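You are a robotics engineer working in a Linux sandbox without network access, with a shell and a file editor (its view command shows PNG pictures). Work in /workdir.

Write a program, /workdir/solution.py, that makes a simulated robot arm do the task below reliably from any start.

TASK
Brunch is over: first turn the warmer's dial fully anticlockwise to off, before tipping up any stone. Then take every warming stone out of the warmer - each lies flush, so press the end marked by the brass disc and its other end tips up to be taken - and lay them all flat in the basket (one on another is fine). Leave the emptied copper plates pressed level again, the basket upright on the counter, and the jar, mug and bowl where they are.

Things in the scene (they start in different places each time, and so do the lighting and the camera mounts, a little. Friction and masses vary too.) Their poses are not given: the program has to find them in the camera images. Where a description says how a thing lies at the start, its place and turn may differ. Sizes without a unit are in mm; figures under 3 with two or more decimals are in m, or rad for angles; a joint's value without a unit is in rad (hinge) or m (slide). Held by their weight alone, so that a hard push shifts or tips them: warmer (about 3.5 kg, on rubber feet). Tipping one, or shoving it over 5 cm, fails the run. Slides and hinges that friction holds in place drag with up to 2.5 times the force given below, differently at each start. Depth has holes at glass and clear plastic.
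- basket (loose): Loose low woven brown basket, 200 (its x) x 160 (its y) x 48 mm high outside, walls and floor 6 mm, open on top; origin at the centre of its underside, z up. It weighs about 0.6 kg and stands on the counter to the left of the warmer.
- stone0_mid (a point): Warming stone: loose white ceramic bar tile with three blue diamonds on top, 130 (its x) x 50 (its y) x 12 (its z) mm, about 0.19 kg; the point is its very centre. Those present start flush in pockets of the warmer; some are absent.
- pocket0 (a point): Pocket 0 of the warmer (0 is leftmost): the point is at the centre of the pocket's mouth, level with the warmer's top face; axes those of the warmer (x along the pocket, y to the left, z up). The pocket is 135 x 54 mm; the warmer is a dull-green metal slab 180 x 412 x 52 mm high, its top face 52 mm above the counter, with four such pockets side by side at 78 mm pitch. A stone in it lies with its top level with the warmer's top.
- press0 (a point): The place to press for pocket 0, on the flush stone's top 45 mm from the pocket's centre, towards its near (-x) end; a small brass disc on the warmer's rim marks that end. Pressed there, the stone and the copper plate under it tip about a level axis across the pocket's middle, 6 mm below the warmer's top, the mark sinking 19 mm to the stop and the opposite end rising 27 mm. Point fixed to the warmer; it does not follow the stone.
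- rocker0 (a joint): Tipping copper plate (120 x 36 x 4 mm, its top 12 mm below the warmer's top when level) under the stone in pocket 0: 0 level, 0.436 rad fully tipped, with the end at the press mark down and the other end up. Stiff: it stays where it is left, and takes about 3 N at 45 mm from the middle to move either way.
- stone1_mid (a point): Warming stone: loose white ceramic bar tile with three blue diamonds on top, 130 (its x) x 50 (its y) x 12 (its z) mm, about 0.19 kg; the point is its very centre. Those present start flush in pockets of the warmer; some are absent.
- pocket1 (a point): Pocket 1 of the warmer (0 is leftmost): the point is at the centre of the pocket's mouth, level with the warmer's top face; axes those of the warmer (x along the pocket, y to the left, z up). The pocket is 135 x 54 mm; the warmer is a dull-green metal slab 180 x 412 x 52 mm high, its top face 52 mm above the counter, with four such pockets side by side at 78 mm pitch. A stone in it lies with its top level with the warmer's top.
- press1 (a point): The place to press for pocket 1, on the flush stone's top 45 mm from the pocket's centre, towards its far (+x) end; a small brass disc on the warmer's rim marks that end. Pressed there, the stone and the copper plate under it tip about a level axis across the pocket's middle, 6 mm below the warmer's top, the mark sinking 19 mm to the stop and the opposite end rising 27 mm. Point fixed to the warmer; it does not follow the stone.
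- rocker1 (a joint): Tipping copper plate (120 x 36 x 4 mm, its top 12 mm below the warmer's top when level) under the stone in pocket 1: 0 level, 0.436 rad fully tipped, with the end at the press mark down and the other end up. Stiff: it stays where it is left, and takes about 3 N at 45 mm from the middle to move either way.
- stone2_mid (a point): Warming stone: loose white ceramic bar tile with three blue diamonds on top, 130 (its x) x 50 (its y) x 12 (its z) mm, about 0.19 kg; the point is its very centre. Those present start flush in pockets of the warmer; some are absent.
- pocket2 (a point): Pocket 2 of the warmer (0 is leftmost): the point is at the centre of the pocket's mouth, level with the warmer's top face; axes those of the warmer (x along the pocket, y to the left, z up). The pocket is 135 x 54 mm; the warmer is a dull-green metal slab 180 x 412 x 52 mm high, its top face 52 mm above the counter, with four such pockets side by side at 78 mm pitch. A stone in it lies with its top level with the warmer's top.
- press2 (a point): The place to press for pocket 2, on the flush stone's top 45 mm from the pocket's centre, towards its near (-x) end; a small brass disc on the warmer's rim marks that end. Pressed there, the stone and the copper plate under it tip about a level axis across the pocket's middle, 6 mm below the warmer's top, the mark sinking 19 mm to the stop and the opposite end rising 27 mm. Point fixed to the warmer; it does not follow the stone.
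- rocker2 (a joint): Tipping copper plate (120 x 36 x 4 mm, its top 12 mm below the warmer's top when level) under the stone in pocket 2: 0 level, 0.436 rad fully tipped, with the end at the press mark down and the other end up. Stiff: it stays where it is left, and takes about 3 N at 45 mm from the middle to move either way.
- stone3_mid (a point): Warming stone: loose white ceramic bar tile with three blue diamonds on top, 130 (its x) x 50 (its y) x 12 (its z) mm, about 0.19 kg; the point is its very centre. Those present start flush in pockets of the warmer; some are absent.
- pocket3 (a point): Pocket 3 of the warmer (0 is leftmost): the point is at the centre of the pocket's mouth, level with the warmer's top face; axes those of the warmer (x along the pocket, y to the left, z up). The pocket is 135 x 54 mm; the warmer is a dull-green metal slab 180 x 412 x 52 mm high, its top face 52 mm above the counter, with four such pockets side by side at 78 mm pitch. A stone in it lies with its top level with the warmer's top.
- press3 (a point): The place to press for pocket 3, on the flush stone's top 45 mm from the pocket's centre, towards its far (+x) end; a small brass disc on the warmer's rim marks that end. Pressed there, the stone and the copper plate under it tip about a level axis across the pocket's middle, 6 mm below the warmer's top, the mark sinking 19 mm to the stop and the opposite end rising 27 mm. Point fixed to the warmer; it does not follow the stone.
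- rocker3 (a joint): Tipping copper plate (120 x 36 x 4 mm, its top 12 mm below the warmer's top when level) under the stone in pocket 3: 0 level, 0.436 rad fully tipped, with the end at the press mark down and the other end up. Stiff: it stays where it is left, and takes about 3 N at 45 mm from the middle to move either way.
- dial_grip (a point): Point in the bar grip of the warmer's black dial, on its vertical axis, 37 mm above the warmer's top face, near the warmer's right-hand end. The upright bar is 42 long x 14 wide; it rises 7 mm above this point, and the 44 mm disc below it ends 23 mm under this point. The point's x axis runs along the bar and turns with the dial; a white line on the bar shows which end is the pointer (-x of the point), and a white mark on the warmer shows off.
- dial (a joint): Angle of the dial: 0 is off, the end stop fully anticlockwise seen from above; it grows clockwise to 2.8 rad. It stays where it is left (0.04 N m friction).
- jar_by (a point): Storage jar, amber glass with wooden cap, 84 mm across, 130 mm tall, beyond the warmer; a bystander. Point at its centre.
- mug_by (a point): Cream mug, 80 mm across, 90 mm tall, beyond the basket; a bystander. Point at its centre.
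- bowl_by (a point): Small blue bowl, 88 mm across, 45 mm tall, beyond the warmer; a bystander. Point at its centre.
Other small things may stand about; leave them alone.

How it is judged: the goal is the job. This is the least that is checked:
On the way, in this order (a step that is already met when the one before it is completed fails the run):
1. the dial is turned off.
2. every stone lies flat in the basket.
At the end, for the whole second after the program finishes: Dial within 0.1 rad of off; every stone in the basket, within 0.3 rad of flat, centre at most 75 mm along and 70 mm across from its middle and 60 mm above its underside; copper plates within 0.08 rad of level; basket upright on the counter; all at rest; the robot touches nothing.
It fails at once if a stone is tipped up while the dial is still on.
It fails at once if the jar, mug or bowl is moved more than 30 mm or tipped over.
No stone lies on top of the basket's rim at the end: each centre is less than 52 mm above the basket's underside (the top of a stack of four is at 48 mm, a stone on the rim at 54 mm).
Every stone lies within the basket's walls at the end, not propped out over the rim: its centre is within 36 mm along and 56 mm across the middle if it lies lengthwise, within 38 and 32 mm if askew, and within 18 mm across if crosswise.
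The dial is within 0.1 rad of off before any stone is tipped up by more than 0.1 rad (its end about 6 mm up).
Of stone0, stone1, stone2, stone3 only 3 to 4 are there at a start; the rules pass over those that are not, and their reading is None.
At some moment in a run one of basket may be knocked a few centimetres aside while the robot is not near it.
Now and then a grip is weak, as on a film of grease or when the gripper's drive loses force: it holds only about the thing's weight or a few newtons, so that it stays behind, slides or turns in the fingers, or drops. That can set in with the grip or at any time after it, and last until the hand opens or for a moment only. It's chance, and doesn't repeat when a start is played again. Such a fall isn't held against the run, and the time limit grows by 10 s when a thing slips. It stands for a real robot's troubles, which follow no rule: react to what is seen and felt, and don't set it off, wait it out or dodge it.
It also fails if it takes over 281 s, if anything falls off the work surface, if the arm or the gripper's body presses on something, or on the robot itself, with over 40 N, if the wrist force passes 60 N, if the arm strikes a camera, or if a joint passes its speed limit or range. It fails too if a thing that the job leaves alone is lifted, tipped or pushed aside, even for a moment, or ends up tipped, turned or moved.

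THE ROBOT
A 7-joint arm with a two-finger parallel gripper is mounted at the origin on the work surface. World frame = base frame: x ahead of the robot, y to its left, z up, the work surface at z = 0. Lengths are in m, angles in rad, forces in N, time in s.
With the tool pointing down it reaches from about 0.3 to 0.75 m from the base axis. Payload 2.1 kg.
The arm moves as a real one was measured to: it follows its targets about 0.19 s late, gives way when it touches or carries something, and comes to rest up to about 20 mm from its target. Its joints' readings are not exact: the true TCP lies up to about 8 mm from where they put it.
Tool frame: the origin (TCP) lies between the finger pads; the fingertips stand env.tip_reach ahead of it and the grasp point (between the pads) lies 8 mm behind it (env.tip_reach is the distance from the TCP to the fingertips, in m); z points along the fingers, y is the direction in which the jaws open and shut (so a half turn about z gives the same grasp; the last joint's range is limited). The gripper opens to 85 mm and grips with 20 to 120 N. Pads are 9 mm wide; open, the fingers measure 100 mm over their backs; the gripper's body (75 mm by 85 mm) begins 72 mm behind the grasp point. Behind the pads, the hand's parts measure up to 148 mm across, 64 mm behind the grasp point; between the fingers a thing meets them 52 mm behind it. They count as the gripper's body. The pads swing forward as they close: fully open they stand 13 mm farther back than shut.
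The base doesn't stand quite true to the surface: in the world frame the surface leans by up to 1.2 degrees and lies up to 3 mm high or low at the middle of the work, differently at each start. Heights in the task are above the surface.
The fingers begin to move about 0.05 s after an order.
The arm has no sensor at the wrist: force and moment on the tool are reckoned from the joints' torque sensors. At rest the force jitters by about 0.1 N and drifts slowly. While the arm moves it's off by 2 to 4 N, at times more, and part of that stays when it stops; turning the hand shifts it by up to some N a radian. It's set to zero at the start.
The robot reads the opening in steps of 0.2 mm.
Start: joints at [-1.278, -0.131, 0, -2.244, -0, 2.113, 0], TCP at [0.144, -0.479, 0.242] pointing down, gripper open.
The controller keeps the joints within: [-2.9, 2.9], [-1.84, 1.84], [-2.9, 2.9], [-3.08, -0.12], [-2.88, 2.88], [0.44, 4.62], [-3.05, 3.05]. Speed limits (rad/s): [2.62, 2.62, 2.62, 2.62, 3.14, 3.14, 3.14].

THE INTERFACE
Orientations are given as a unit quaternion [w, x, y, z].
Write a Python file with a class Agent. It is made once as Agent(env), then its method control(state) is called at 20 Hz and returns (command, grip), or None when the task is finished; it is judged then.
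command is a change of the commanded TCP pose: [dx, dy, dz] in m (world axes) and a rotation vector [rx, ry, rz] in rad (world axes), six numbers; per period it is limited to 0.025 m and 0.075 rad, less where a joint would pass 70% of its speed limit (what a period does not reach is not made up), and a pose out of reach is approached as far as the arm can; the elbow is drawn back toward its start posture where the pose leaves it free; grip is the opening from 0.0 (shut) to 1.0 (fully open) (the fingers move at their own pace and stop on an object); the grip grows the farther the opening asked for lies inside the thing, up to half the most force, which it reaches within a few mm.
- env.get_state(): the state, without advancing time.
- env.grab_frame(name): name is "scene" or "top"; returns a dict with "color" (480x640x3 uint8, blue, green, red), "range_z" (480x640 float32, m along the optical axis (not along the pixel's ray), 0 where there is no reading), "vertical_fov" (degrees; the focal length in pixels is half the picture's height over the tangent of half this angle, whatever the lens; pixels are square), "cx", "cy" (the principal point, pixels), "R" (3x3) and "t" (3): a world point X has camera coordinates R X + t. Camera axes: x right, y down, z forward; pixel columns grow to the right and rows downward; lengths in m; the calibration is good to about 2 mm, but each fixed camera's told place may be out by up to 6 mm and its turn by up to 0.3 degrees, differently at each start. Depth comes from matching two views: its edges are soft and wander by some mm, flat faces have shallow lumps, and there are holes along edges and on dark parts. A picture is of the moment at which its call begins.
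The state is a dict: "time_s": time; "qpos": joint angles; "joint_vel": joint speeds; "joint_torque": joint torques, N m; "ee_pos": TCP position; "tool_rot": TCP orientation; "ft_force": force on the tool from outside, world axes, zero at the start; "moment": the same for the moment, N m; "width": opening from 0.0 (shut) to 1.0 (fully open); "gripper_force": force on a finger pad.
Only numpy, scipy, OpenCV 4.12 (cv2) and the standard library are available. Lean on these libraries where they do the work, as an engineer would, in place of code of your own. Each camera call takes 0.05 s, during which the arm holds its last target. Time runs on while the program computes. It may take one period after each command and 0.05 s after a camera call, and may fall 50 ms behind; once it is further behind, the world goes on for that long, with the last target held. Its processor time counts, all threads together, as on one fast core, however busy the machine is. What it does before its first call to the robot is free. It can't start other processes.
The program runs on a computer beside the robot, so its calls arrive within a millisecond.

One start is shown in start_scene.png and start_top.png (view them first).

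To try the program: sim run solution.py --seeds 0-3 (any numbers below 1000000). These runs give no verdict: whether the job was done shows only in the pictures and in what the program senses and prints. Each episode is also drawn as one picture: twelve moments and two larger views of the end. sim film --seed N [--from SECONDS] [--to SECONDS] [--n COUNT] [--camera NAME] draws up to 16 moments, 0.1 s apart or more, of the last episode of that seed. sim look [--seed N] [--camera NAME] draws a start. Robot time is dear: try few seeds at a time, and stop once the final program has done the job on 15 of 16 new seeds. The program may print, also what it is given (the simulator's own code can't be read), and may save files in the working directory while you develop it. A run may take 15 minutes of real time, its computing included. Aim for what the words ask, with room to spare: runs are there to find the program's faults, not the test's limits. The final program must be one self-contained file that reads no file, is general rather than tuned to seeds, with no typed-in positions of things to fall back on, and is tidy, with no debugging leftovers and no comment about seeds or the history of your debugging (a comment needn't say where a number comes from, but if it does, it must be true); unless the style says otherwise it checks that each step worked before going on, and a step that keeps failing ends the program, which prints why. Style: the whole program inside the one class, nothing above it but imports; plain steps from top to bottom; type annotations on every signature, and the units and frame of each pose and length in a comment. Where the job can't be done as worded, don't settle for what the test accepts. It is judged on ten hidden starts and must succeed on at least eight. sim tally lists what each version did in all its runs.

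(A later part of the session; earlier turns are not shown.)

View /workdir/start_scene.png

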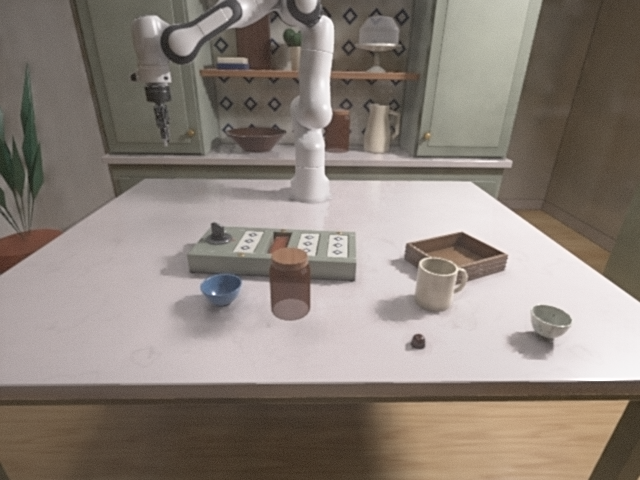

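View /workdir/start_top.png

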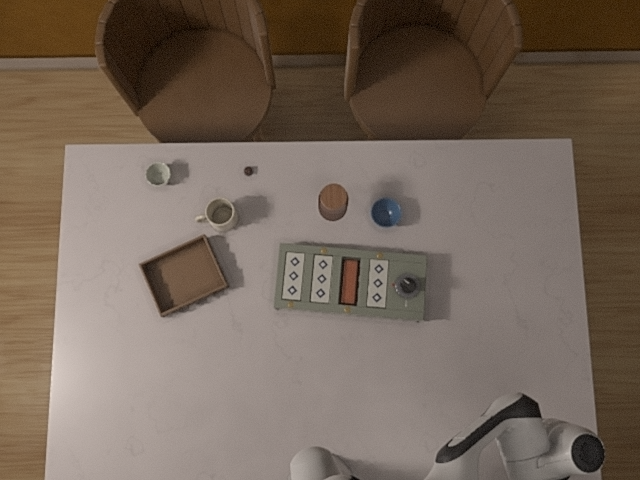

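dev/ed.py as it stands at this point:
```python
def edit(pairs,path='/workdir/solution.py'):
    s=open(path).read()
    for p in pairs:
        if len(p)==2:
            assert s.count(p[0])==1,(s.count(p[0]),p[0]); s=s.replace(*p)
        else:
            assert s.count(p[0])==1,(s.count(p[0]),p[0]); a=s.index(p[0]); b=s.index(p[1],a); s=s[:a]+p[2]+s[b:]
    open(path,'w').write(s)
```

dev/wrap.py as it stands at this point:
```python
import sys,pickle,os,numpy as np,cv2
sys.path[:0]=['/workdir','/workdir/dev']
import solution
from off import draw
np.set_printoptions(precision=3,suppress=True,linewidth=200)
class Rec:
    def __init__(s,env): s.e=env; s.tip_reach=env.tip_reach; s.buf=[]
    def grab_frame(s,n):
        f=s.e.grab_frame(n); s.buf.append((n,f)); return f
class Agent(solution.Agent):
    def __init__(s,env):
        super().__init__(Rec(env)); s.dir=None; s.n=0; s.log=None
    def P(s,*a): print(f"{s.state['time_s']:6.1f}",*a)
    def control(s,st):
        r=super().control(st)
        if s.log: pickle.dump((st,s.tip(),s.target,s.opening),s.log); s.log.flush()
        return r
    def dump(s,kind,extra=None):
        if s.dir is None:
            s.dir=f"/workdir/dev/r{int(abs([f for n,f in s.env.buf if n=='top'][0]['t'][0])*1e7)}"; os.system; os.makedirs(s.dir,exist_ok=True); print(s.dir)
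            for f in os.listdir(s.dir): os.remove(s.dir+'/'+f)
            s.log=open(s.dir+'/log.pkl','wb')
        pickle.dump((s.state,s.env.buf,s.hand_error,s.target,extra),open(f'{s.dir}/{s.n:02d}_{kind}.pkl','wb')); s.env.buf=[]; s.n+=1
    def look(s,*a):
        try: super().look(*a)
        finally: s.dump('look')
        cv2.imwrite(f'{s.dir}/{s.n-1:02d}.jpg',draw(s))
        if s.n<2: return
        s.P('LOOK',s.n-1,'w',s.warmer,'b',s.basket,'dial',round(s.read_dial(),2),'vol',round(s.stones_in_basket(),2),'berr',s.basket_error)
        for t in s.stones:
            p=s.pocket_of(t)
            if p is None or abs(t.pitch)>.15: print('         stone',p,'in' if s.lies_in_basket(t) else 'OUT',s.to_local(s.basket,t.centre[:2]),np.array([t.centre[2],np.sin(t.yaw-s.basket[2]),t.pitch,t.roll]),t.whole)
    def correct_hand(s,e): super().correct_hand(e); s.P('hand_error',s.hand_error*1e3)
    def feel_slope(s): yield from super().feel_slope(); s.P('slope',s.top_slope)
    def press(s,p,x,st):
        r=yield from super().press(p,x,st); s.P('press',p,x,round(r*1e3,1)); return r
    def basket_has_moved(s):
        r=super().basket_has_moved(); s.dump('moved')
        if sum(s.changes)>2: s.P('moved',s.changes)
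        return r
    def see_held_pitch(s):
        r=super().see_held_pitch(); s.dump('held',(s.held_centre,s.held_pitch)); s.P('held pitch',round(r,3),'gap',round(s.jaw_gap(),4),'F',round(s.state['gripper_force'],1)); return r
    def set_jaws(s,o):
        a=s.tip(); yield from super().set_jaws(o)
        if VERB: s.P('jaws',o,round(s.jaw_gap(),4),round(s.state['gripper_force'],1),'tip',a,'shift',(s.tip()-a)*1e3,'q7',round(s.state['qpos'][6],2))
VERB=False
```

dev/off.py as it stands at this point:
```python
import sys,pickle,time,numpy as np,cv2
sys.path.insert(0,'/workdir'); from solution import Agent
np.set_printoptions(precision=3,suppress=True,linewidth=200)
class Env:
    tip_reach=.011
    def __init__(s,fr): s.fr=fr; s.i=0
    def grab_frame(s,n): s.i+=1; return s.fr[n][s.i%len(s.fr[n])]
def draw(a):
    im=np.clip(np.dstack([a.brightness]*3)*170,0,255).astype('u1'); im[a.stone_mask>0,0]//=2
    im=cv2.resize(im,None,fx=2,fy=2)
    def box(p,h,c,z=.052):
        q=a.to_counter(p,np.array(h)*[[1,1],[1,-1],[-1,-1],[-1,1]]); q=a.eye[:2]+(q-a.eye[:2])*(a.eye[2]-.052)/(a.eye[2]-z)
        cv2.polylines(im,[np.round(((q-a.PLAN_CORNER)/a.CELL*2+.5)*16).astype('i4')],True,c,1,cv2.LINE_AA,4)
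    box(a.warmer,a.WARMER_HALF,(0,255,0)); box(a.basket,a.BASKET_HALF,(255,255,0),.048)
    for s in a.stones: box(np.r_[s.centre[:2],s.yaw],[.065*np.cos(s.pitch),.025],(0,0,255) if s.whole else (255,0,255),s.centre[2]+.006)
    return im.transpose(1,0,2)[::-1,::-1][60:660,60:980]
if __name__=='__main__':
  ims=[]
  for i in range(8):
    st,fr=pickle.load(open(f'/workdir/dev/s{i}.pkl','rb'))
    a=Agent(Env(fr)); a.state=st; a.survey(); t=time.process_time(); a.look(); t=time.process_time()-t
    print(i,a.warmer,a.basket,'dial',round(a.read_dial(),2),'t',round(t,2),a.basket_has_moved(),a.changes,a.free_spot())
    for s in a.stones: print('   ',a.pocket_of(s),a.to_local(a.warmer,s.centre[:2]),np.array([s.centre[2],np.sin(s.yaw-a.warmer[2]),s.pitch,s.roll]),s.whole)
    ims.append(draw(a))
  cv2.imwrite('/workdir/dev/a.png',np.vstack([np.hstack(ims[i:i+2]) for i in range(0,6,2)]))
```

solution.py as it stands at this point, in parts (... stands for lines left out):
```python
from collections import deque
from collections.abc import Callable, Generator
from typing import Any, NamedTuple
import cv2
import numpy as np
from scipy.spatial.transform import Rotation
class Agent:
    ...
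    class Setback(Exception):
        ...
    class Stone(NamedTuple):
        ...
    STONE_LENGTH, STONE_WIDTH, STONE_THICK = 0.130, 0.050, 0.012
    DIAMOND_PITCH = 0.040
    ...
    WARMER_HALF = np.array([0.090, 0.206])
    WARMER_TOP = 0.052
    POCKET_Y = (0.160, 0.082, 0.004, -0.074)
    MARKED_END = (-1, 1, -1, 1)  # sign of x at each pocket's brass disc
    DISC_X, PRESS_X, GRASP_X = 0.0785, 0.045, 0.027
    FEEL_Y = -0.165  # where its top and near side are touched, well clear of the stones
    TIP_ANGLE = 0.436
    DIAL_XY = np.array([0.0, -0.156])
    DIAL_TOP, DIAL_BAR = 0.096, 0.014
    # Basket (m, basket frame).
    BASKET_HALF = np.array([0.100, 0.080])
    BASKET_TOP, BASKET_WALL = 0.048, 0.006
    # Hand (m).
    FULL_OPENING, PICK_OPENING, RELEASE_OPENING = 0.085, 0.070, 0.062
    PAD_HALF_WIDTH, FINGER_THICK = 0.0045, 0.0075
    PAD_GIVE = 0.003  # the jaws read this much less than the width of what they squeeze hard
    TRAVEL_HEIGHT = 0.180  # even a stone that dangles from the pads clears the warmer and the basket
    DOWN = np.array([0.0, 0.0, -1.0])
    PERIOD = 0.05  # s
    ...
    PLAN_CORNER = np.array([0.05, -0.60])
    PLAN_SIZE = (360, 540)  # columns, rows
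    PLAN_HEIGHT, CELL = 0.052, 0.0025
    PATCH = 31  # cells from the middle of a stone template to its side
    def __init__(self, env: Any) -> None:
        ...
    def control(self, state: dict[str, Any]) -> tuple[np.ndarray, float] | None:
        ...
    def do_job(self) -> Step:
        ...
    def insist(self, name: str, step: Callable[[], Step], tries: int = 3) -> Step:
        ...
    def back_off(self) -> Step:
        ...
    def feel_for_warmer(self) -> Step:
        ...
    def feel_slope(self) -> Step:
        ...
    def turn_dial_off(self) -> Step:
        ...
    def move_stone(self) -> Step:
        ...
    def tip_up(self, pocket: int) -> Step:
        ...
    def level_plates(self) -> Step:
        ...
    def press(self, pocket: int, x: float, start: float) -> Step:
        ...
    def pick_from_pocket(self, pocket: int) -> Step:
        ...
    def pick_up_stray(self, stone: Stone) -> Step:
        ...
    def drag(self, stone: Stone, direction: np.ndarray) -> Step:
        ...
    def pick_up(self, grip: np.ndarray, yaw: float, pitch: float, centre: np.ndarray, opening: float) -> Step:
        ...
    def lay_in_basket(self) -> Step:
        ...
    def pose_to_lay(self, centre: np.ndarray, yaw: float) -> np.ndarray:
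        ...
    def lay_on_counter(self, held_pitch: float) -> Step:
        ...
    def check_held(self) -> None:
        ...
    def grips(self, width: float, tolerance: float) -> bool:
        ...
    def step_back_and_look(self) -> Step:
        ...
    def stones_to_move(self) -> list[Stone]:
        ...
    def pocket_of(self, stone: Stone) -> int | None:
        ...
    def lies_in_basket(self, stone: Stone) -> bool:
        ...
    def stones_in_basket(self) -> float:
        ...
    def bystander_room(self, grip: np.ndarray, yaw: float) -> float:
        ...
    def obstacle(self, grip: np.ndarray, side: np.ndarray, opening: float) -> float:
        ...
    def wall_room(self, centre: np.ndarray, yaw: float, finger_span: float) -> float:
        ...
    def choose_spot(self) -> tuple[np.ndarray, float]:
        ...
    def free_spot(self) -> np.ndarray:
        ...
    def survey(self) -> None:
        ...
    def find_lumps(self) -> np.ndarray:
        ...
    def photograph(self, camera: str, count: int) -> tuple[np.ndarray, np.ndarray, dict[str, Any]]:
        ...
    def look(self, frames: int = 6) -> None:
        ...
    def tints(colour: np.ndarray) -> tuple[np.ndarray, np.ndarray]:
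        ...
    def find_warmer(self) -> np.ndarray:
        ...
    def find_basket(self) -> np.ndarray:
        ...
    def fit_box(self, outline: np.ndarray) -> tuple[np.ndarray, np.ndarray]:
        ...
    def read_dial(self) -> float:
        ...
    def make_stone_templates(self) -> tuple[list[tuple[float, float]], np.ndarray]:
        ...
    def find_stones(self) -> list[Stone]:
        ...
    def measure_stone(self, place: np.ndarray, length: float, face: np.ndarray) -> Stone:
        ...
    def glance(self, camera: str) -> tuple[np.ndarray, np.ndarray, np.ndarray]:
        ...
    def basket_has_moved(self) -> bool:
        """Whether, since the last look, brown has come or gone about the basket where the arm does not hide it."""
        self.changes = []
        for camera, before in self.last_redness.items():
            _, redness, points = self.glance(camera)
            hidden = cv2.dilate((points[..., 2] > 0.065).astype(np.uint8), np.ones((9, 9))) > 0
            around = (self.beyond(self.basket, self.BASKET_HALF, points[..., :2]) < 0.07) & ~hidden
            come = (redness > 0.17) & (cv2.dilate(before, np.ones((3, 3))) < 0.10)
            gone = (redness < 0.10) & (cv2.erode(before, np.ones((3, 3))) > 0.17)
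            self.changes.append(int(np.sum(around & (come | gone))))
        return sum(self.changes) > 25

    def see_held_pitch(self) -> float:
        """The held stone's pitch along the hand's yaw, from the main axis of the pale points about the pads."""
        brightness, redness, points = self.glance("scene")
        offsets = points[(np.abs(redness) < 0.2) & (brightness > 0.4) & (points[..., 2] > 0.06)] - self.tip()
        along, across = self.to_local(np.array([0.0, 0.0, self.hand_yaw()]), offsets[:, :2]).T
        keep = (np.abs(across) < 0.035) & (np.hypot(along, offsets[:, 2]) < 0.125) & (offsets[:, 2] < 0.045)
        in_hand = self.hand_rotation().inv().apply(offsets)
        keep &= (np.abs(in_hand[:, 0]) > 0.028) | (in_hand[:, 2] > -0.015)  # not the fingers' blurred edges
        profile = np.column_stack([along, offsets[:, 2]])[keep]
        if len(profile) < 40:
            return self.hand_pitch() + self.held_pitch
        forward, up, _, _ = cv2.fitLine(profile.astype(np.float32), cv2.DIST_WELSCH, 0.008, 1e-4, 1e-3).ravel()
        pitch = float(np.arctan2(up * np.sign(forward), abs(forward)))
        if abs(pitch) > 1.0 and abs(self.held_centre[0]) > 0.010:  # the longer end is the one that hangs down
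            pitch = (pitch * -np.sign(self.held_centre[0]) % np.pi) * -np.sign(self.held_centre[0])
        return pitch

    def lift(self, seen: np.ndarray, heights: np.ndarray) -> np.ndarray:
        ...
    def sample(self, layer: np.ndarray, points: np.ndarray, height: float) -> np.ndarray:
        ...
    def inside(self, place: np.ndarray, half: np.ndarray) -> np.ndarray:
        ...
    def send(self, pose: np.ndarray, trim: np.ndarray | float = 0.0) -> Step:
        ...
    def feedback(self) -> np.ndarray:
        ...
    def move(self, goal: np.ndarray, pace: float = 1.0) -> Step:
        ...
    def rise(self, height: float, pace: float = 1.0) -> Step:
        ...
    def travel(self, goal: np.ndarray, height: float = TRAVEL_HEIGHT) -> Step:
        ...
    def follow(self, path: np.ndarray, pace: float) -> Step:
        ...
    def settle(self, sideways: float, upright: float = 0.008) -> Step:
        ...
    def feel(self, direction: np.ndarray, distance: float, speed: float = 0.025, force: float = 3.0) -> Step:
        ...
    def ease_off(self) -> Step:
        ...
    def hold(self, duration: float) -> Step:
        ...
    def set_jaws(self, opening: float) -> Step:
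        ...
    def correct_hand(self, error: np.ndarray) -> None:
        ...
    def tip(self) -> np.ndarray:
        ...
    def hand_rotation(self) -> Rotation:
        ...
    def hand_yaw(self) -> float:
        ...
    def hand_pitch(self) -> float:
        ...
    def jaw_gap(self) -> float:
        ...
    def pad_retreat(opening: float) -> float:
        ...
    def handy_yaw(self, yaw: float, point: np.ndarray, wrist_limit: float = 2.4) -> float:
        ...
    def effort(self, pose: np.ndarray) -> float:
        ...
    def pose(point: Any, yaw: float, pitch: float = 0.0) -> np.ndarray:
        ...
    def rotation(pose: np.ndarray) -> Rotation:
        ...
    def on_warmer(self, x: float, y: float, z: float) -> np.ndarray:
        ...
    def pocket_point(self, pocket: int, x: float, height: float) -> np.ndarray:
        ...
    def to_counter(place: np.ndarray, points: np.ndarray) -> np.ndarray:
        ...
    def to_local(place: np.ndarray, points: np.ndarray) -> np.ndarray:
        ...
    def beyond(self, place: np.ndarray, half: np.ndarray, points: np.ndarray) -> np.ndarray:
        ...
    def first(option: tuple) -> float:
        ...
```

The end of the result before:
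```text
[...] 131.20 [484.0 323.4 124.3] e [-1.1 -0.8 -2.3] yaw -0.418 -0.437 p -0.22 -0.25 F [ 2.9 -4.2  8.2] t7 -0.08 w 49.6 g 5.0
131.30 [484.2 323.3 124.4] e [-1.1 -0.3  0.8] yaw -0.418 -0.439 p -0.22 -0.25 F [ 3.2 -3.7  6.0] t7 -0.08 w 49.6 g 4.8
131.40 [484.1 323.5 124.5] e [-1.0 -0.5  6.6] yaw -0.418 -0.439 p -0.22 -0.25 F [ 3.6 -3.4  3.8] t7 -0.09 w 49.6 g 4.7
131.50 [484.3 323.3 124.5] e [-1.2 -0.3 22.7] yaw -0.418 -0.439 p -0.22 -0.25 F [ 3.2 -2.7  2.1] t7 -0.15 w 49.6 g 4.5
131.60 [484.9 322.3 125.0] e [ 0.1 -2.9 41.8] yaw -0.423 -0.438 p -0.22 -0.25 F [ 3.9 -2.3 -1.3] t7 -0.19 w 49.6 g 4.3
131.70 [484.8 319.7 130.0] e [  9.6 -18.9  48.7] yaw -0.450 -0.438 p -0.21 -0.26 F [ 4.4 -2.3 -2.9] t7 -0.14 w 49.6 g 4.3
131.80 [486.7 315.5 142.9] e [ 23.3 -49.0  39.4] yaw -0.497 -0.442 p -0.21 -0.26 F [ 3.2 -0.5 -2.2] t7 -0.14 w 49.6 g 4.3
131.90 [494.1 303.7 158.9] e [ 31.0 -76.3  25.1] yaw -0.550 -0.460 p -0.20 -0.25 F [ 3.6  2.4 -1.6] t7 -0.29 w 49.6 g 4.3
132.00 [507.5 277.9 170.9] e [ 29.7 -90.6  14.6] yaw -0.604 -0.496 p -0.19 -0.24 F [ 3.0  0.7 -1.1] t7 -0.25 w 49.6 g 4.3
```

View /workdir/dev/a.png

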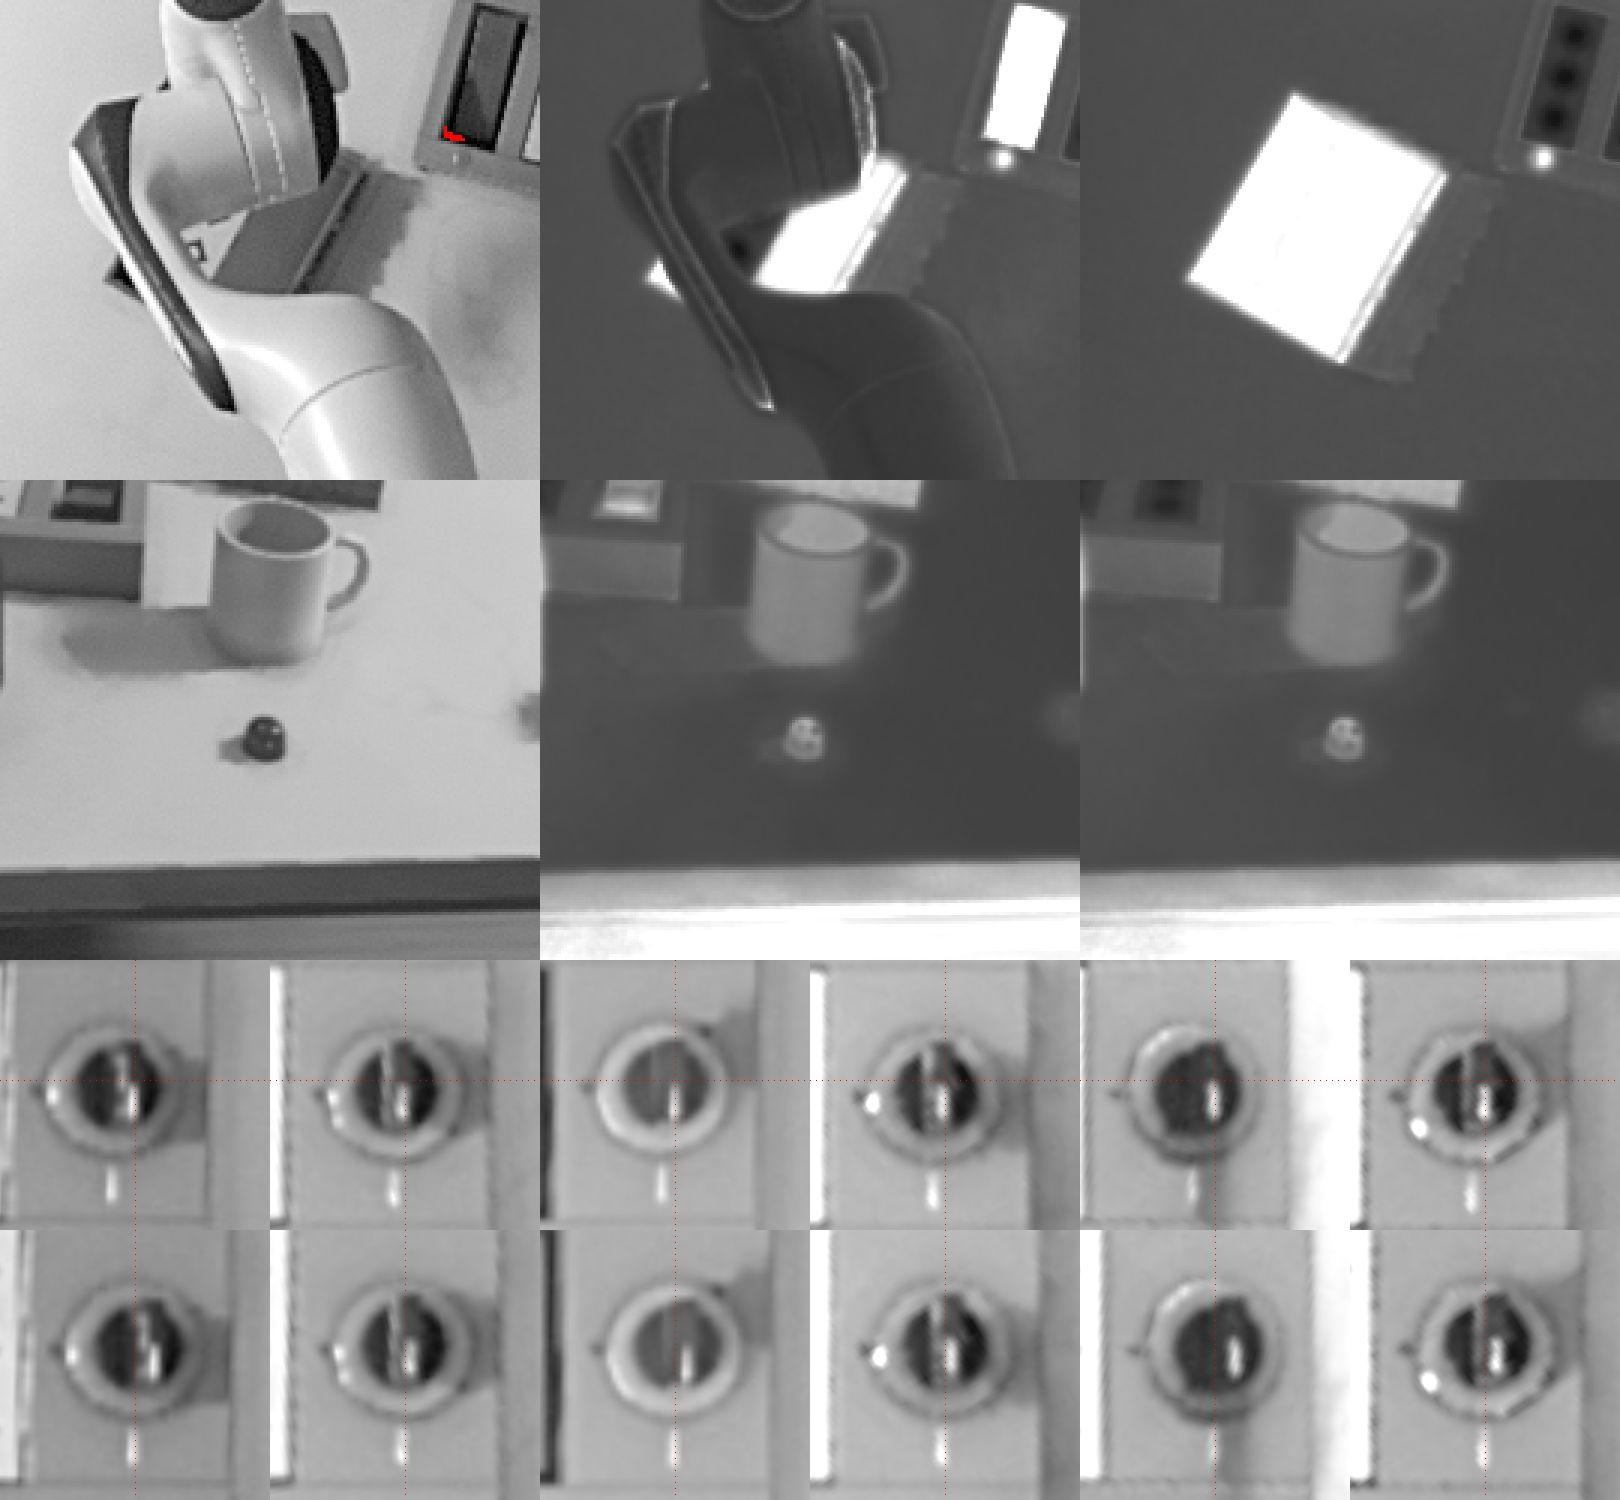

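```bash
cd /workdir/dev; python3 - <<'E'
from ed import edit
edit([
("DIAL_XY = np.array([0.0, -0.156])","DIAL_XY = np.array([0.0, -0.155])"),
("        self.changes = []\n","    def see_held_pitch",'''        changed = 0  # pixels
        for camera, before in self.last_redness.items():
            _, redness, points = self.glance(camera)
            hidden = cv2.dilate((points[..., 2] > 0.065).astype(np.uint8), np.ones((9, 9))) > 0
            around = (self.beyond(self.basket, self.BASKET_HALF, points[..., :2]) < 0.07) & (points[..., 2] > -0.02)
            around &= (self.beyond(self.warmer, self.WARMER_HALF, points[..., :2]) > 0.0) & ~hidden
            come = (redness > 0.17) & (cv2.dilate(before, np.ones((3, 3))) < 0.10)
            gone = (redness < 0.10) & (cv2.erode(before, np.ones((3, 3))) > 0.17)
            changed += np.count_nonzero(around & (come | gone))
        return changed > 25

'''),
])
edit([("        if sum(s.changes)>2: s.P('moved',s.changes)\n","")],'wrap.py')
edit([(",a.changes","")],'off.py')
E
cat ../solution.py
```

```text
from collections import deque
from collections.abc import Callable, Generator
from typing import Any, NamedTuple

import cv2
import numpy as np
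from scipy.spatial.transform import Rotation


class Agent:
    """Turns the warmer off, stacks its stones in the basket and levels the copper plates.

    Lengths are in m, angles in rad, forces in N and times in s throughout.
    Counter frame: the world frame as the top camera sees it, levelled so that z is the height above the counter.
    Every position is in this frame unless its comment names another.
    Place: [x, y, yaw] of the warmer or basket. Their own frames have the origin on the counter under their middle.
    Pose: [x, y, z, roll, pitch, yaw] of the hand, at the point where the shut fingertips are. With the three angles
    at zero it points down with its x axis along x; pitch raises that axis. The hand frame has the tool's axes.
    Each step is a generator that yields one command per control period.
    """

    Step = Generator[tuple[np.ndarray, float], None, Any]

    class Setback(Exception):
        """A step did not work, but may be tried again."""

    class Stone(NamedTuple):
        centre: np.ndarray  # m, counter frame
        yaw: float  # rad, counter frame, of the long axis
        pitch: float  # rad, rise along that axis
        roll: float  # rad, rise to the left of that axis
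        whole: bool  # nothing lies across it

    # Stones (m).
    STONE_LENGTH, STONE_WIDTH, STONE_THICK = 0.130, 0.050, 0.012
    DIAMOND_PITCH = 0.040
    # Warmer (m, warmer frame; TIP_ANGLE in rad).
    WARMER_HALF = np.array([0.090, 0.206])
    WARMER_TOP = 0.052
    POCKET_Y = (0.160, 0.082, 0.004, -0.074)
    MARKED_END = (-1, 1, -1, 1)  # sign of x at each pocket's brass disc
    DISC_X, PRESS_X, GRASP_X = 0.0785, 0.045, 0.027
    FEEL_Y = -0.165  # where its top and near side are touched, well clear of the stones
    TIP_ANGLE = 0.436
    DIAL_XY = np.array([0.0, -0.155])
    DIAL_TOP, DIAL_BAR = 0.096, 0.014
    # Basket (m, basket frame).
    BASKET_HALF = np.array([0.100, 0.080])
    BASKET_TOP, BASKET_WALL = 0.048, 0.006
    # Hand (m).
    FULL_OPENING, PICK_OPENING, RELEASE_OPENING = 0.085, 0.070, 0.062
    PAD_HALF_WIDTH, FINGER_THICK = 0.0045, 0.0075
    PAD_GIVE = 0.003  # the jaws read this much less than the width of what they squeeze hard
    TRAVEL_HEIGHT = 0.180  # even a stone that dangles from the pads clears the warmer and the basket
    DOWN = np.array([0.0, 0.0, -1.0])
    PERIOD = 0.05  # s
    # Plan view: the top picture resampled on a level plane, columns along x and rows along y (m, counter frame).
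    PLAN_CORNER = np.array([0.05, -0.60])
    PLAN_SIZE = (360, 540)  # columns, rows
    PLAN_HEIGHT, CELL = 0.052, 0.0025
    PATCH = 31  # cells from the middle of a stone template to its side

    def __init__(self, env: Any) -> None:
        self.env = env
        self.steps = self.do_job()
        self.state: dict[str, Any] = {}
        self.level = Rotation.identity()  # turns counter axes into world axes
        self.counter_origin = np.zeros(3)  # m, world frame
        self.hand_error = np.zeros(3)  # m, counter frame: where the joints put the hand less where it is
        self.top_slope = 0.0  # felt rise of the warmer's top per length toward its left end
        self.basket_error = np.zeros(2)  # m, counter frame: where stones come to lie less where they were aimed
        self.target = np.zeros(6)  # pose last asked for
        self.recent_targets: deque[np.ndarray] = deque(maxlen=5)  # spans the arm's lag
        self.trim = np.zeros(6)  # m and rad, counter axes: commanded on top of the target, to overcome sticking
        self.opening = self.FULL_OPENING  # m, asked of the jaws
        columns, rows = np.meshgrid(np.arange(self.PLAN_SIZE[0]), np.arange(self.PLAN_SIZE[1]))
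        self.grid = np.dstack([columns, rows]) * self.CELL + self.PLAN_CORNER  # m, xy of each cell of the plan
        self.shapes, self.templates = self.make_stone_templates()

    def control(self, state: dict[str, Any]) -> tuple[np.ndarray, float] | None:
        self.state = state
        try:
            return next(self.steps, None)
        except RuntimeError as reason:
            print(f"Stopped at {state['time_s']:.0f} s: {reason}")
            return None

    # ---------------------------------------------------------------- The job

    def do_job(self) -> Step:
        self.survey()
        yield from self.insist("feeling for the warmer", self.feel_for_warmer)
        yield from self.insist("turning the dial off", self.turn_dial_off, tries=4)
        yield from self.insist("feeling the warmer's slope", self.feel_slope)
        plates_level = False
        for _ in range(12):
            if self.stones_to_move():
                plates_level = False
                yield from self.insist("moving a stone", self.move_stone, tries=7)
            elif not plates_level:
                yield from self.insist("levelling the plates", self.level_plates)
                plates_level = True
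            elif self.stones_in_basket() < self.stone_count - 0.6:
                raise RuntimeError("a stone is neither in the basket nor to be seen elsewhere")
            else:
                print(f"Done at {self.state['time_s']:.0f} s")
                return
        raise RuntimeError("the stones do not stay flat in the basket")

    def insist(self, name: str, step: Callable[[], Step], tries: int = 3) -> Step:
        """Does a step; after a setback, backs off, looks again and has another try."""
        for self.attempt in range(tries):
            try:
                yield from step()
                return
            except self.Setback as reason:
                print(f"Setback at {self.state['time_s']:.0f} s in {name}: {reason}")
                last_reason = str(reason)
            yield from self.back_off()
        raise RuntimeError(f"{name} failed {tries} times, the last because {last_reason}")

    def back_off(self) -> Step:
        """Lets go, rises clear and takes a fresh look."""
        try:
            yield from self.set_jaws(min(self.jaw_gap() + 0.012, self.FULL_OPENING))
            yield from self.step_back_and_look()
        except self.Setback as reason:
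            raise RuntimeError(f"the arm could not back off: {reason}") from reason

    def feel_for_warmer(self) -> Step:
        """Touches the near side, right end and top by the dial, to tie the arm's readings to the top camera."""
        self.opening = 0.0
        gap, low, high = 0.030, self.WARMER_TOP - 0.008, self.WARMER_TOP + 0.030  # m
        near, right = -self.WARMER_HALF + [-self.PAD_HALF_WIDTH, -self.FINGER_THICK]  # m, warmer frame, at contact
        yaw = self.handy_yaw(self.warmer[2], self.on_warmer(0.0, right, 0.0))
        probes = (  # fingertips at contact and direction of approach, warmer frame
            (np.array([-0.064, self.FEEL_Y, self.WARMER_TOP]), self.DOWN),
            (np.array([near, self.FEEL_Y, low]), np.array([1.0, 0.0, 0.0])),
            (np.array([-0.060, right, low]), np.array([0.0, 1.0, 0.0])),
        )
        for contact, inward in probes:
            start = self.on_warmer(*(contact - gap * inward))
            direction = (self.on_warmer(*contact) - start) / gap
            yield from self.travel(self.pose([*start[:2], max(start[2], high)], yaw), high)
            yield from self.move(self.pose(start, yaw))
            yield from self.settle(0.004, 0.002 if inward[2] == 0 else 0.008)
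            if not (yield from self.feel(direction, 2 * gap)):
                raise self.Setback("the fingers met nothing")
            error = (self.tip() - self.on_warmer(*contact)) @ direction
            yield from self.move(self.pose(self.tip() - 0.016 * direction, yaw))
            self.correct_hand(error * direction)

    def feel_slope(self) -> Step:
        """Touches the top between the two left pockets, to refine the counter's slope along the warmer."""
        self.opening = 0.0
        y = (self.POCKET_Y[0] + self.POCKET_Y[1]) / 2  # m, warmer frame
        above = self.on_warmer(0.0, y, self.WARMER_TOP + 0.016)
        yield from self.travel(self.pose(above, self.handy_yaw(self.warmer[2], above)))
        yield from self.settle(0.003)
        if not (yield from self.feel(self.DOWN, 0.036)):
            raise self.Setback("the fingers met nothing")
        self.top_slope = (self.tip()[2] - self.WARMER_TOP) / (y - self.FEEL_Y)
        yield from self.rise(self.WARMER_TOP + 0.020)

    def turn_dial_off(self) -> Step:
        """Grips the bar, turns it anticlockwise until it leans on the end stop, and looks to make sure."""
        grip = self.on_warmer(*self.DIAL_XY, self.DIAL_TOP - 0.020)
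        above = grip + [0.0, 0.0, 0.035]
        angle = self.read_dial()
        half_way = self.handy_yaw(self.warmer[2] - angle / 2, grip, wrist_limit=np.pi / 2)
        start_yaw, off_yaw = half_way - angle / 2, half_way + angle / 2
        self.opening = 0.050
        yield from self.travel(self.pose(above, start_yaw), above[2])
        yield from self.settle(0.002)
        if (yield from self.feel(self.DOWN, self.tip()[2] - grip[2] - 0.003, speed=0.04)):
            raise self.Setback("a finger landed on the dial")
        yield from self.move(self.pose(grip, start_yaw))
        yield from self.settle(0.002, 0.004)
        yield from self.set_jaws(0.0)
        if not self.grips(self.DIAL_BAR, 0.003):
            raise self.Setback("the jaws did not close firmly on the bar")
        yield from self.move(self.pose(grip, off_yaw + 0.16), pace=0.7)  # the pads and the wrist take up the excess
        yield from self.hold(0.5)
        at_stop = self.grips(self.DIAL_BAR, 0.001) and self.hand_yaw() > off_yaw + 0.03
        yield from self.set_jaws(0.050)
        yield from self.step_back_and_look()
        if not at_stop:
            raise self.Setback("the bar did not reach the stop square in the jaws")
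        if abs(self.read_dial()) > 0.3:
            raise self.Setback("the pointer is not at the off mark")

    def move_stone(self) -> Step:
        """Takes one stone to the basket, then looks to see that it lies well there."""
        waiting = self.stones_to_move()
        if not waiting:
            return
        stone = waiting[0]
        pocket = self.pocket_of(stone)
        if pocket is None:
            yield from self.pick_up_stray(stone)
            if np.linalg.norm(stone.centre[:2] - self.basket[:2]) < 0.19:  # it may have hidden part of the pile
                yield from self.step_back_and_look()
        else:
            yield from self.tip_up(pocket)
            yield from self.pick_from_pocket(pocket)
        aim = yield from self.lay_in_basket()
        basket_before = self.basket
        yield from self.step_back_and_look()
        if len(self.stones_to_move()) >= len(waiting):
            raise self.Setback("the stone does not lie flat in the basket")
        if np.linalg.norm(self.basket[:2] - basket_before[:2]) < 0.004:
            for laid in self.stones:
                miss = laid.centre - aim
                if np.hypot(*miss[:2]) < 0.016 and abs(miss[2]) < 0.006:
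                    self.basket_error = self.basket_error + 0.6 * miss[:2]

    def tip_up(self, pocket: int) -> Step:
        """Presses the stone's marked end down to the stop."""
        sunk = yield from self.press(pocket, self.MARKED_END[pocket] * self.PRESS_X, 0.012)
        if sunk < 0.014:
            raise self.Setback(f"the stone in pocket {pocket} sank only {sunk * 1000:.0f} mm")

    def level_plates(self) -> Step:
        """Presses each plate's raised end down to its level stop, 12 mm below the warmer's top."""
        for pocket in range(4):
            sunk = yield from self.press(pocket, -self.MARKED_END[pocket] * self.PRESS_X, 0.024)
            if abs(sunk - self.STONE_THICK) > 0.003:
                raise self.Setback(f"plate {pocket} stopped {sunk * 1000:.0f} mm down")
        yield from self.step_back_and_look()

    def press(self, pocket: int, x: float, start: float) -> Step:
        """Presses down with shut fingers at x (warmer frame), from start above the top; returns the depth reached."""
        self.opening = 0.0
        top = self.pocket_point(pocket, x, 0.0)
        above = top + [0.0, 0.0, start]
        yield from self.travel(self.pose(above, self.handy_yaw(self.warmer[2], top)), self.WARMER_TOP + 0.040)
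        yield from self.settle(0.003)
        yield from self.feel(self.DOWN, start + 0.030, speed=0.035, force=17.0)
        sunk = top[2] - self.tip()[2]
        yield from self.rise(self.WARMER_TOP + 0.035)
        return sunk

    def pick_from_pocket(self, pocket: int) -> Step:
        """Grips the raised half of a tipped stone as near its middle as the warmer's top allows."""
        raised = -self.MARKED_END[pocket]
        grip = self.pocket_point(pocket, raised * self.GRASP_X, 0.0025)
        yaw = self.handy_yaw(self.warmer[2], grip)
        pitch = raised * self.TIP_ANGLE * np.cos(yaw - self.warmer[2])
        centre = self.pocket_point(pocket, -raised * 0.006, -0.009)  # it slides down against the pocket's end
        yield from self.pick_up(grip, yaw, pitch, centre, self.PICK_OPENING)

    def pick_up_stray(self, stone: Stone) -> Step:
        """Grips a stone that lies anywhere else, as near its middle and with as wide a hand as there is room for."""
        axis = self.rotation(self.pose(stone.centre, stone.yaw, stone.pitch)).apply([1.0, 0.0, 0.0])
        across = np.array([-np.sin(stone.yaw), np.cos(stone.yaw), 0.0])
        options = []
        for along in (0.0, 0.015, -0.015, 0.030, -0.030, 0.045, -0.045):
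            grip = stone.centre + along * axis - [0.0, 0.0, self.STONE_THICK / 2]
            if self.bystander_room(grip, stone.yaw) > 0.0:
                for opening in (0.082, 0.072, 0.064):
                    if max(self.obstacle(grip, side * across, opening) for side in (-1, 1)) < 0.006:
                        options.append((abs(along) + 1.2 * (0.082 - opening), grip, opening))
        if not options or self.attempt == 4:
            sides = [(self.obstacle(stone.centre, side * across, 0.082), -side * across) for side in (-1, 1)]
            away = max(sides, key=self.first)[1]
            if self.bystander_room(stone.centre, stone.yaw) <= 0.0:
                offsets = stone.centre[:2] - self.bystanders[:, :2]
                nearest = offsets[np.argmin(np.linalg.norm(offsets, axis=1))]
                away = np.array([*nearest, 0.0]) / np.linalg.norm(nearest)
            yield from self.drag(stone, away)
            raise self.Setback("the stone had to be dragged clear to make room for the hand")
        _, grip, opening = sorted(options, key=self.first)[min(self.attempt // 2, len(options) - 1)]
        nearness = 1 - np.linalg.norm(grip[:2] - self.basket[:2]) / np.linalg.norm(self.warmer[:2] - self.basket[:2])
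        error = np.array([*self.basket_error, 0.0]) * max(nearness, 0.0)
        yaw = self.handy_yaw(stone.yaw, grip)
< truncated lines 276-691 >
...'s own picture."""
        colour, points, _ = self.photograph(camera, 2)
        counter = np.all(np.abs(points - [0.50, 0.0, 0.0]) < [0.40, 0.65, 0.020], axis=2)
        points[..., 2] -= np.median(points[counter][:, 2])
        colour /= np.median(colour[counter], axis=0)
        return colour.mean(axis=2), self.tints(colour)[0], points

    def basket_has_moved(self) -> bool:
        """Whether, since the last look, brown has come or gone about the basket where the arm does not hide it."""
        changed = 0  # pixels
        for camera, before in self.last_redness.items():
            _, redness, points = self.glance(camera)
            hidden = cv2.dilate((points[..., 2] > 0.065).astype(np.uint8), np.ones((9, 9))) > 0
            around = (self.beyond(self.basket, self.BASKET_HALF, points[..., :2]) < 0.07) & (points[..., 2] > -0.02)
            around &= (self.beyond(self.warmer, self.WARMER_HALF, points[..., :2]) > 0.0) & ~hidden
            come = (redness > 0.17) & (cv2.dilate(before, np.ones((3, 3))) < 0.10)
            gone = (redness < 0.10) & (cv2.erode(before, np.ones((3, 3))) > 0.17)
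            changed += np.count_nonzero(around & (come | gone))
        return changed > 25

    def see_held_pitch(self) -> float:
        """The held stone's pitch along the hand's yaw, from the main axis of the pale points about the pads."""
        brightness, redness, points = self.glance("scene")
        offsets = points[(np.abs(redness) < 0.2) & (brightness > 0.4) & (points[..., 2] > 0.06)] - self.tip()
        along, across = self.to_local(np.array([0.0, 0.0, self.hand_yaw()]), offsets[:, :2]).T
        keep = (np.abs(across) < 0.035) & (np.hypot(along, offsets[:, 2]) < 0.125) & (offsets[:, 2] < 0.045)
        in_hand = self.hand_rotation().inv().apply(offsets)
        keep &= (np.abs(in_hand[:, 0]) > 0.028) | (in_hand[:, 2] > -0.015)  # not the fingers' blurred edges
        profile = np.column_stack([along, offsets[:, 2]])[keep]
        if len(profile) < 40:
            return self.hand_pitch() + self.held_pitch
        forward, up, _, _ = cv2.fitLine(profile.astype(np.float32), cv2.DIST_WELSCH, 0.008, 1e-4, 1e-3).ravel()
        pitch = float(np.arctan2(up * np.sign(forward), abs(forward)))
        if abs(pitch) > 1.0 and abs(self.held_centre[0]) > 0.010:  # the longer end is the one that hangs down
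            pitch = (pitch * -np.sign(self.held_centre[0]) % np.pi) * -np.sign(self.held_centre[0])
        return pitch

    def lift(self, seen: np.ndarray, heights: np.ndarray) -> np.ndarray:
        """The points at the given heights that the plan shows at the xy points seen."""
        stretch = (self.eye[2] - heights) / (self.eye[2] - self.PLAN_HEIGHT)
        return np.column_stack([self.eye[:2] + (seen - self.eye[:2]) * stretch[:, None], heights])

    def sample(self, layer: np.ndarray, points: np.ndarray, height: float) -> np.ndarray:
        """Reads a layer of the plan where it shows the given xy points at the given height."""
        seen = self.eye[:2] + (points - self.eye[:2]) * (self.eye[2] - self.PLAN_HEIGHT) / (self.eye[2] - height)
        cells = ((seen - self.PLAN_CORNER) / self.CELL).astype(np.float32)
        return cv2.remap(layer, cells[None], None, cv2.INTER_LINEAR)[0]

    def inside(self, place: np.ndarray, half: np.ndarray) -> np.ndarray:
        """The cells of the plan within a box of the given place and half sizes."""
        corners = self.to_counter(place, half * [[1, 1], [1, -1], [-1, -1], [-1, 1]])
        mask = np.zeros(self.grid.shape[:2], np.uint8)
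        cv2.fillConvexPoly(mask, np.round((corners - self.PLAN_CORNER) / self.CELL * 16).astype(np.int32), 1, shift=4)
        return mask > 0

    # ---------------------------------------------------------------- Moving

    def send(self, pose: np.ndarray, trim: np.ndarray | float = 0.0) -> Step:
        """One period's command: on to a new target pose, with a change of trim."""
        turn, last_turn = self.rotation(pose), self.rotation(self.target)
        tip_offset = [0.0, 0.0, self.env.tip_reach]  # m, hand frame
        shift = pose[:3] - turn.apply(tip_offset) - self.target[:3] + last_turn.apply(tip_offset)
        command = np.concatenate([shift, (turn * last_turn.inv()).as_rotvec()]) + trim
        self.trim = self.trim + trim
        self.target = pose
        self.recent_targets.append(pose)
        yield self.level.apply(command.reshape(2, 3)).ravel(), self.opening / self.FULL_OPENING

    def feedback(self) -> np.ndarray:
        """The change of trim that draws the hand toward where, given its lag, it should be by now."""
        due = self.recent_targets[0]
        if np.linalg.norm(self.target[:3] - due[:3]) > 0.015 or np.abs(self.target[3:] - due[3:]).max() > 0.03:
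            return np.zeros(6)
        error = np.concatenate([due[:3] - self.tip(), (self.rotation(due) * self.hand_rotation().inv()).as_rotvec()])
        return np.clip(error, -0.008, 0.008) * [0.14, 0.14, 0.14, 0.1, 0.1, 0.1]

    def move(self, goal: np.ndarray, pace: float = 1.0) -> Step:
        """Moves to a pose in a straight line."""
        yield from self.follow(np.linspace(self.target, goal, 20), pace)

    def rise(self, height: float, pace: float = 1.0) -> Step:
        """Goes straight up to at least that height, easing off first if the hand was pressing down."""
        goal = self.target.copy()
        goal[2] = max(height, self.tip()[2], goal[2])
        if goal[2] > self.target[2] + 0.002:
            yield from self.follow(np.linspace(self.target, goal, 20), pace)

    def travel(self, goal: np.ndarray, height: float = TRAVEL_HEIGHT) -> Step:
        """Goes up, swings about the base and comes down to a pose. A long way is crossed at the travel height."""
        start = self.target
        across = np.linspace(start, goal, 40)
        reach = np.linspace(np.hypot(*start[:2]), np.hypot(*goal[:2]), 40)
        if np.linalg.norm(goal[:2] - start[:2]) > 0.19:
            height = max(height, self.TRAVEL_HEIGHT)
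            reach -= max(reach.mean() - 0.56, 0.0) * np.sin(np.linspace(0.0, np.pi, 40))  # away from the bystanders
        bearing = np.linspace(np.arctan2(start[1], start[0]), np.arctan2(goal[1], goal[0]), 40)
        across[:, 0], across[:, 1] = reach * np.cos(bearing), reach * np.sin(bearing)
        across[:, 2] = np.linspace(max(start[2], height), max(goal[2], height), 40)
        yield from self.follow(np.concatenate([[start], across, np.linspace(across[-1], goal, 20)]), 1.0)

    def follow(self, path: np.ndarray, pace: float) -> Step:
        """Runs along a chain of poses at a share of full speed, easing in and out and round corners."""
        steps = np.diff(path, axis=0)
        swing = np.diff(np.arctan2(path[:, 1], path[:, 0]))
        to_go = np.linalg.norm(path[1:, :3] - path[-1, :3], axis=1)
        lift_speed = np.where(steps[:, 2] < 0, np.minimum(0.05 + 3.0 * to_go, 0.22), 0.22)  # m/s; the arm overshoots
        times = np.max([np.linalg.norm(steps[:, :2], axis=1) / 0.42, np.abs(steps[:, 2]) / lift_speed, np.abs(swing),
                        np.linalg.norm(steps[:, 3:], axis=1) / 1.3, np.abs(swing - steps[:, 5]) / 1.6], axis=0) / pace
        times = np.concatenate([[0.0], np.cumsum(times + 1e-9)])
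        ticks = np.arange(-6, times[-1] / self.PERIOD + 7) * self.PERIOD
        window = np.hanning(9)[1:-1]
        poses = [np.convolve(np.interp(ticks, times, column), window / window.sum(), "valid") for column in path.T]
        rest_force = self.state["ft_force"]
        fade = 0.25 if np.linalg.norm(steps[:, :3], axis=1).sum() > 0.030 else 0.0  # a trim suits one spot only
        for pose in np.array(poses).T[1:]:
            yield from self.send(pose, -fade * self.trim)
            force = np.linalg.norm(self.state["ft_force"])
            if force > 30.0 and force > np.linalg.norm(rest_force) + 8.0:
                yield from self.ease_off()
                raise self.Setback(f"the hand ran into something with {force:.0f} N")

    def settle(self, sideways: float, upright: float = 0.008) -> Step:
        """Works the arm's sticking joints until the hand is that near to its target, sideways and in height."""
        calm = 0
        rest_force = self.state["ft_force"]
        for _ in range(50):
            error = self.target[:3] - self.tip()
            excess = max(np.hypot(*error[:2]) - sideways, abs(error[2]) - upright)
            calm = calm + 1 if excess < 0.0 else 0
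            if calm == 4:
                return
            if np.linalg.norm(self.state["ft_force"] - rest_force) > 15.0:
                break
            trim = self.feedback()
            trim[2] *= abs(error[2]) > upright / 2
            yield from self.send(self.target, trim)
        if excess > 0.003:
            yield from self.ease_off()
            raise self.Setback(f"the hand stays {np.linalg.norm(error) * 1000:.0f} mm from its target")

    def feel(self, direction: np.ndarray, distance: float, speed: float = 0.025, force: float = 3.0) -> Step:
        """Creeps along a direction until pushed back with that force; returns whether it was, within distance."""
        along = np.concatenate([direction, np.zeros(3)])
        start, rest_force = self.tip(), self.state["ft_force"]
        empty = self.state["gripper_force"] < 0.5  # then the pads feel a touch more truly than the joints do
        for _ in range(int((distance + 0.030) / speed / self.PERIOD)):
            trim = self.feedback()
            yield from self.send(self.target + along * speed * self.PERIOD, trim - along * (along @ trim))
            push = (rest_force - self.state["ft_force"]) @ direction
            if push > force + 3.0 * empty or (empty and self.state["gripper_force"] > force / 2):
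                return True
            if (self.tip() - start) @ direction > distance:
                break
        return False

    def ease_off(self) -> Step:
        """Draws the command back to where the hand is."""
        for pose in np.linspace(self.target, [*self.tip(), *self.target[3:]], 5)[1:]:
            yield from self.send(pose, -0.4 * self.trim * [0, 0, 1, 0, 0, 0])

    def hold(self, duration: float) -> Step:
        for _ in range(round(duration / self.PERIOD)):
            yield from self.send(self.target)

    def set_jaws(self, opening: float) -> Step:
        """Asks for an opening and waits until the fingers have stopped."""
        self.opening = opening
        yield from self.hold(0.15)
        for _ in range(30):
            gap = self.jaw_gap()
            yield from self.hold(0.10)
            if abs(self.jaw_gap() - gap) < 0.0003:
                return

    def correct_hand(self, error: np.ndarray) -> None:
        """Takes a newly felt error out of the hand's readings, without moving it."""
        self.hand_error = self.hand_error + error
        self.target = self.target - [*error, 0.0, 0.0, 0.0]
        self.recent_targets.extend([self.target] * 5)

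    # ---------------------------------------------------------------- Geometry

    def tip(self) -> np.ndarray:
        """Where the shut fingertips are."""
        tcp = self.level.inv().apply(self.state["ee_pos"] - self.counter_origin) - self.hand_error
        return tcp + self.hand_rotation().apply([0.0, 0.0, self.env.tip_reach])

    def hand_rotation(self) -> Rotation:
        return self.level.inv() * Rotation.from_quat(np.roll(self.state["tool_rot"], -1))

    def hand_yaw(self) -> float:
        """The measured yaw, on the same turn as the target's."""
        return self.target[5] + (self.hand_rotation() * self.rotation(self.target).inv()).as_rotvec()[2]

    def hand_pitch(self) -> float:
        return -self.hand_rotation().as_euler("xyz")[1]

    def jaw_gap(self) -> float:
        return self.state["width"] * self.FULL_OPENING

    @staticmethod
    def pad_retreat(opening: float) -> float:
        """How far behind their shut position the fingertips are at an opening: they swing on an arc."""
        return 0.057 - np.sqrt(0.057 ** 2 - (opening / 2 - 0.006) ** 2)

    def handy_yaw(self, yaw: float, point: np.ndarray, wrist_limit: float = 2.4) -> float:
        """Of the yaws half turns apart that give one grasp at point, the nearest that the last joint allows."""
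        yaws = yaw + np.pi * np.arange(-3, 4)
        yaws = yaws[np.abs(np.arctan2(point[1], point[0]) - yaws) <= wrist_limit]
        return float(yaws[np.argmin(np.abs(yaws - self.target[5]))])

    def effort(self, pose: np.ndarray) -> float:
        """The turn of the hand to a leaning pose, with penalties for poses that the arm can hardly take."""
        reach, bearing = np.hypot(*pose[:2]), np.arctan2(pose[1], pose[0])
        outward, leftward = pose[4] * np.cos(pose[5] - bearing), pose[4] * np.sin(pose[5] - bearing)  # rad of lean
        bend = 1.7 * (reach - 0.23) - outward  # rad, about the angle of the hand to the forearm
        last_joint = bearing - pose[5] - np.arctan2(leftward, bend)
        strains = (abs(last_joint) - 2.5, 0.3 - np.hypot(bend, leftward), 3 * (reach - 0.28 * outward - 0.72))
        return abs(pose[5] - self.target[5]) + 40 * sum(max(strain, 0.0) for strain in strains)

    @staticmethod
    def pose(point: Any, yaw: float, pitch: float = 0.0) -> np.ndarray:
        return np.array([*point, 0.0, pitch, yaw])

    @staticmethod
    def rotation(pose: np.ndarray) -> Rotation:
        """Turns hand axes into counter axes."""
        return Rotation.from_euler("xyz", [np.pi + pose[3], -pose[4], pose[5]])

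    def on_warmer(self, x: float, y: float, z: float) -> np.ndarray:
        """A point given in the warmer frame."""
        return np.array([*self.to_counter(self.warmer, np.array([x, y])), z])

    def pocket_point(self, pocket: int, x: float, height: float) -> np.ndarray:
        """The point x along a pocket (warmer frame) at a height above the warmer's top as it was felt."""
        y = self.POCKET_Y[pocket]
        return self.on_warmer(x, y, self.WARMER_TOP + self.top_slope * (y - self.FEEL_Y) + height)

    @staticmethod
    def to_counter(place: np.ndarray, points: np.ndarray) -> np.ndarray:
        """xy points from the frame of a place into the counter frame."""
        cos, sin = np.cos(place[2]), np.sin(place[2])
        return points @ np.array([[cos, sin], [-sin, cos]]) + place[:2]

    @staticmethod
    def to_local(place: np.ndarray, points: np.ndarray) -> np.ndarray:
        """xy points from the counter frame into the frame of a place."""
        cos, sin = np.cos(place[2]), np.sin(place[2])
        return (points - place[:2]) @ np.array([[cos, -sin], [sin, cos]])

    def beyond(self, place: np.ndarray, half: np.ndarray, points: np.ndarray) -> np.ndarray:
        """How far xy points lie outside a box of the given place and half sizes; negative inside."""
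        return np.max(np.abs(self.to_local(place, points)) - half, axis=-1)

    @staticmethod
    def first(option: tuple) -> float:
        return option[0]
```

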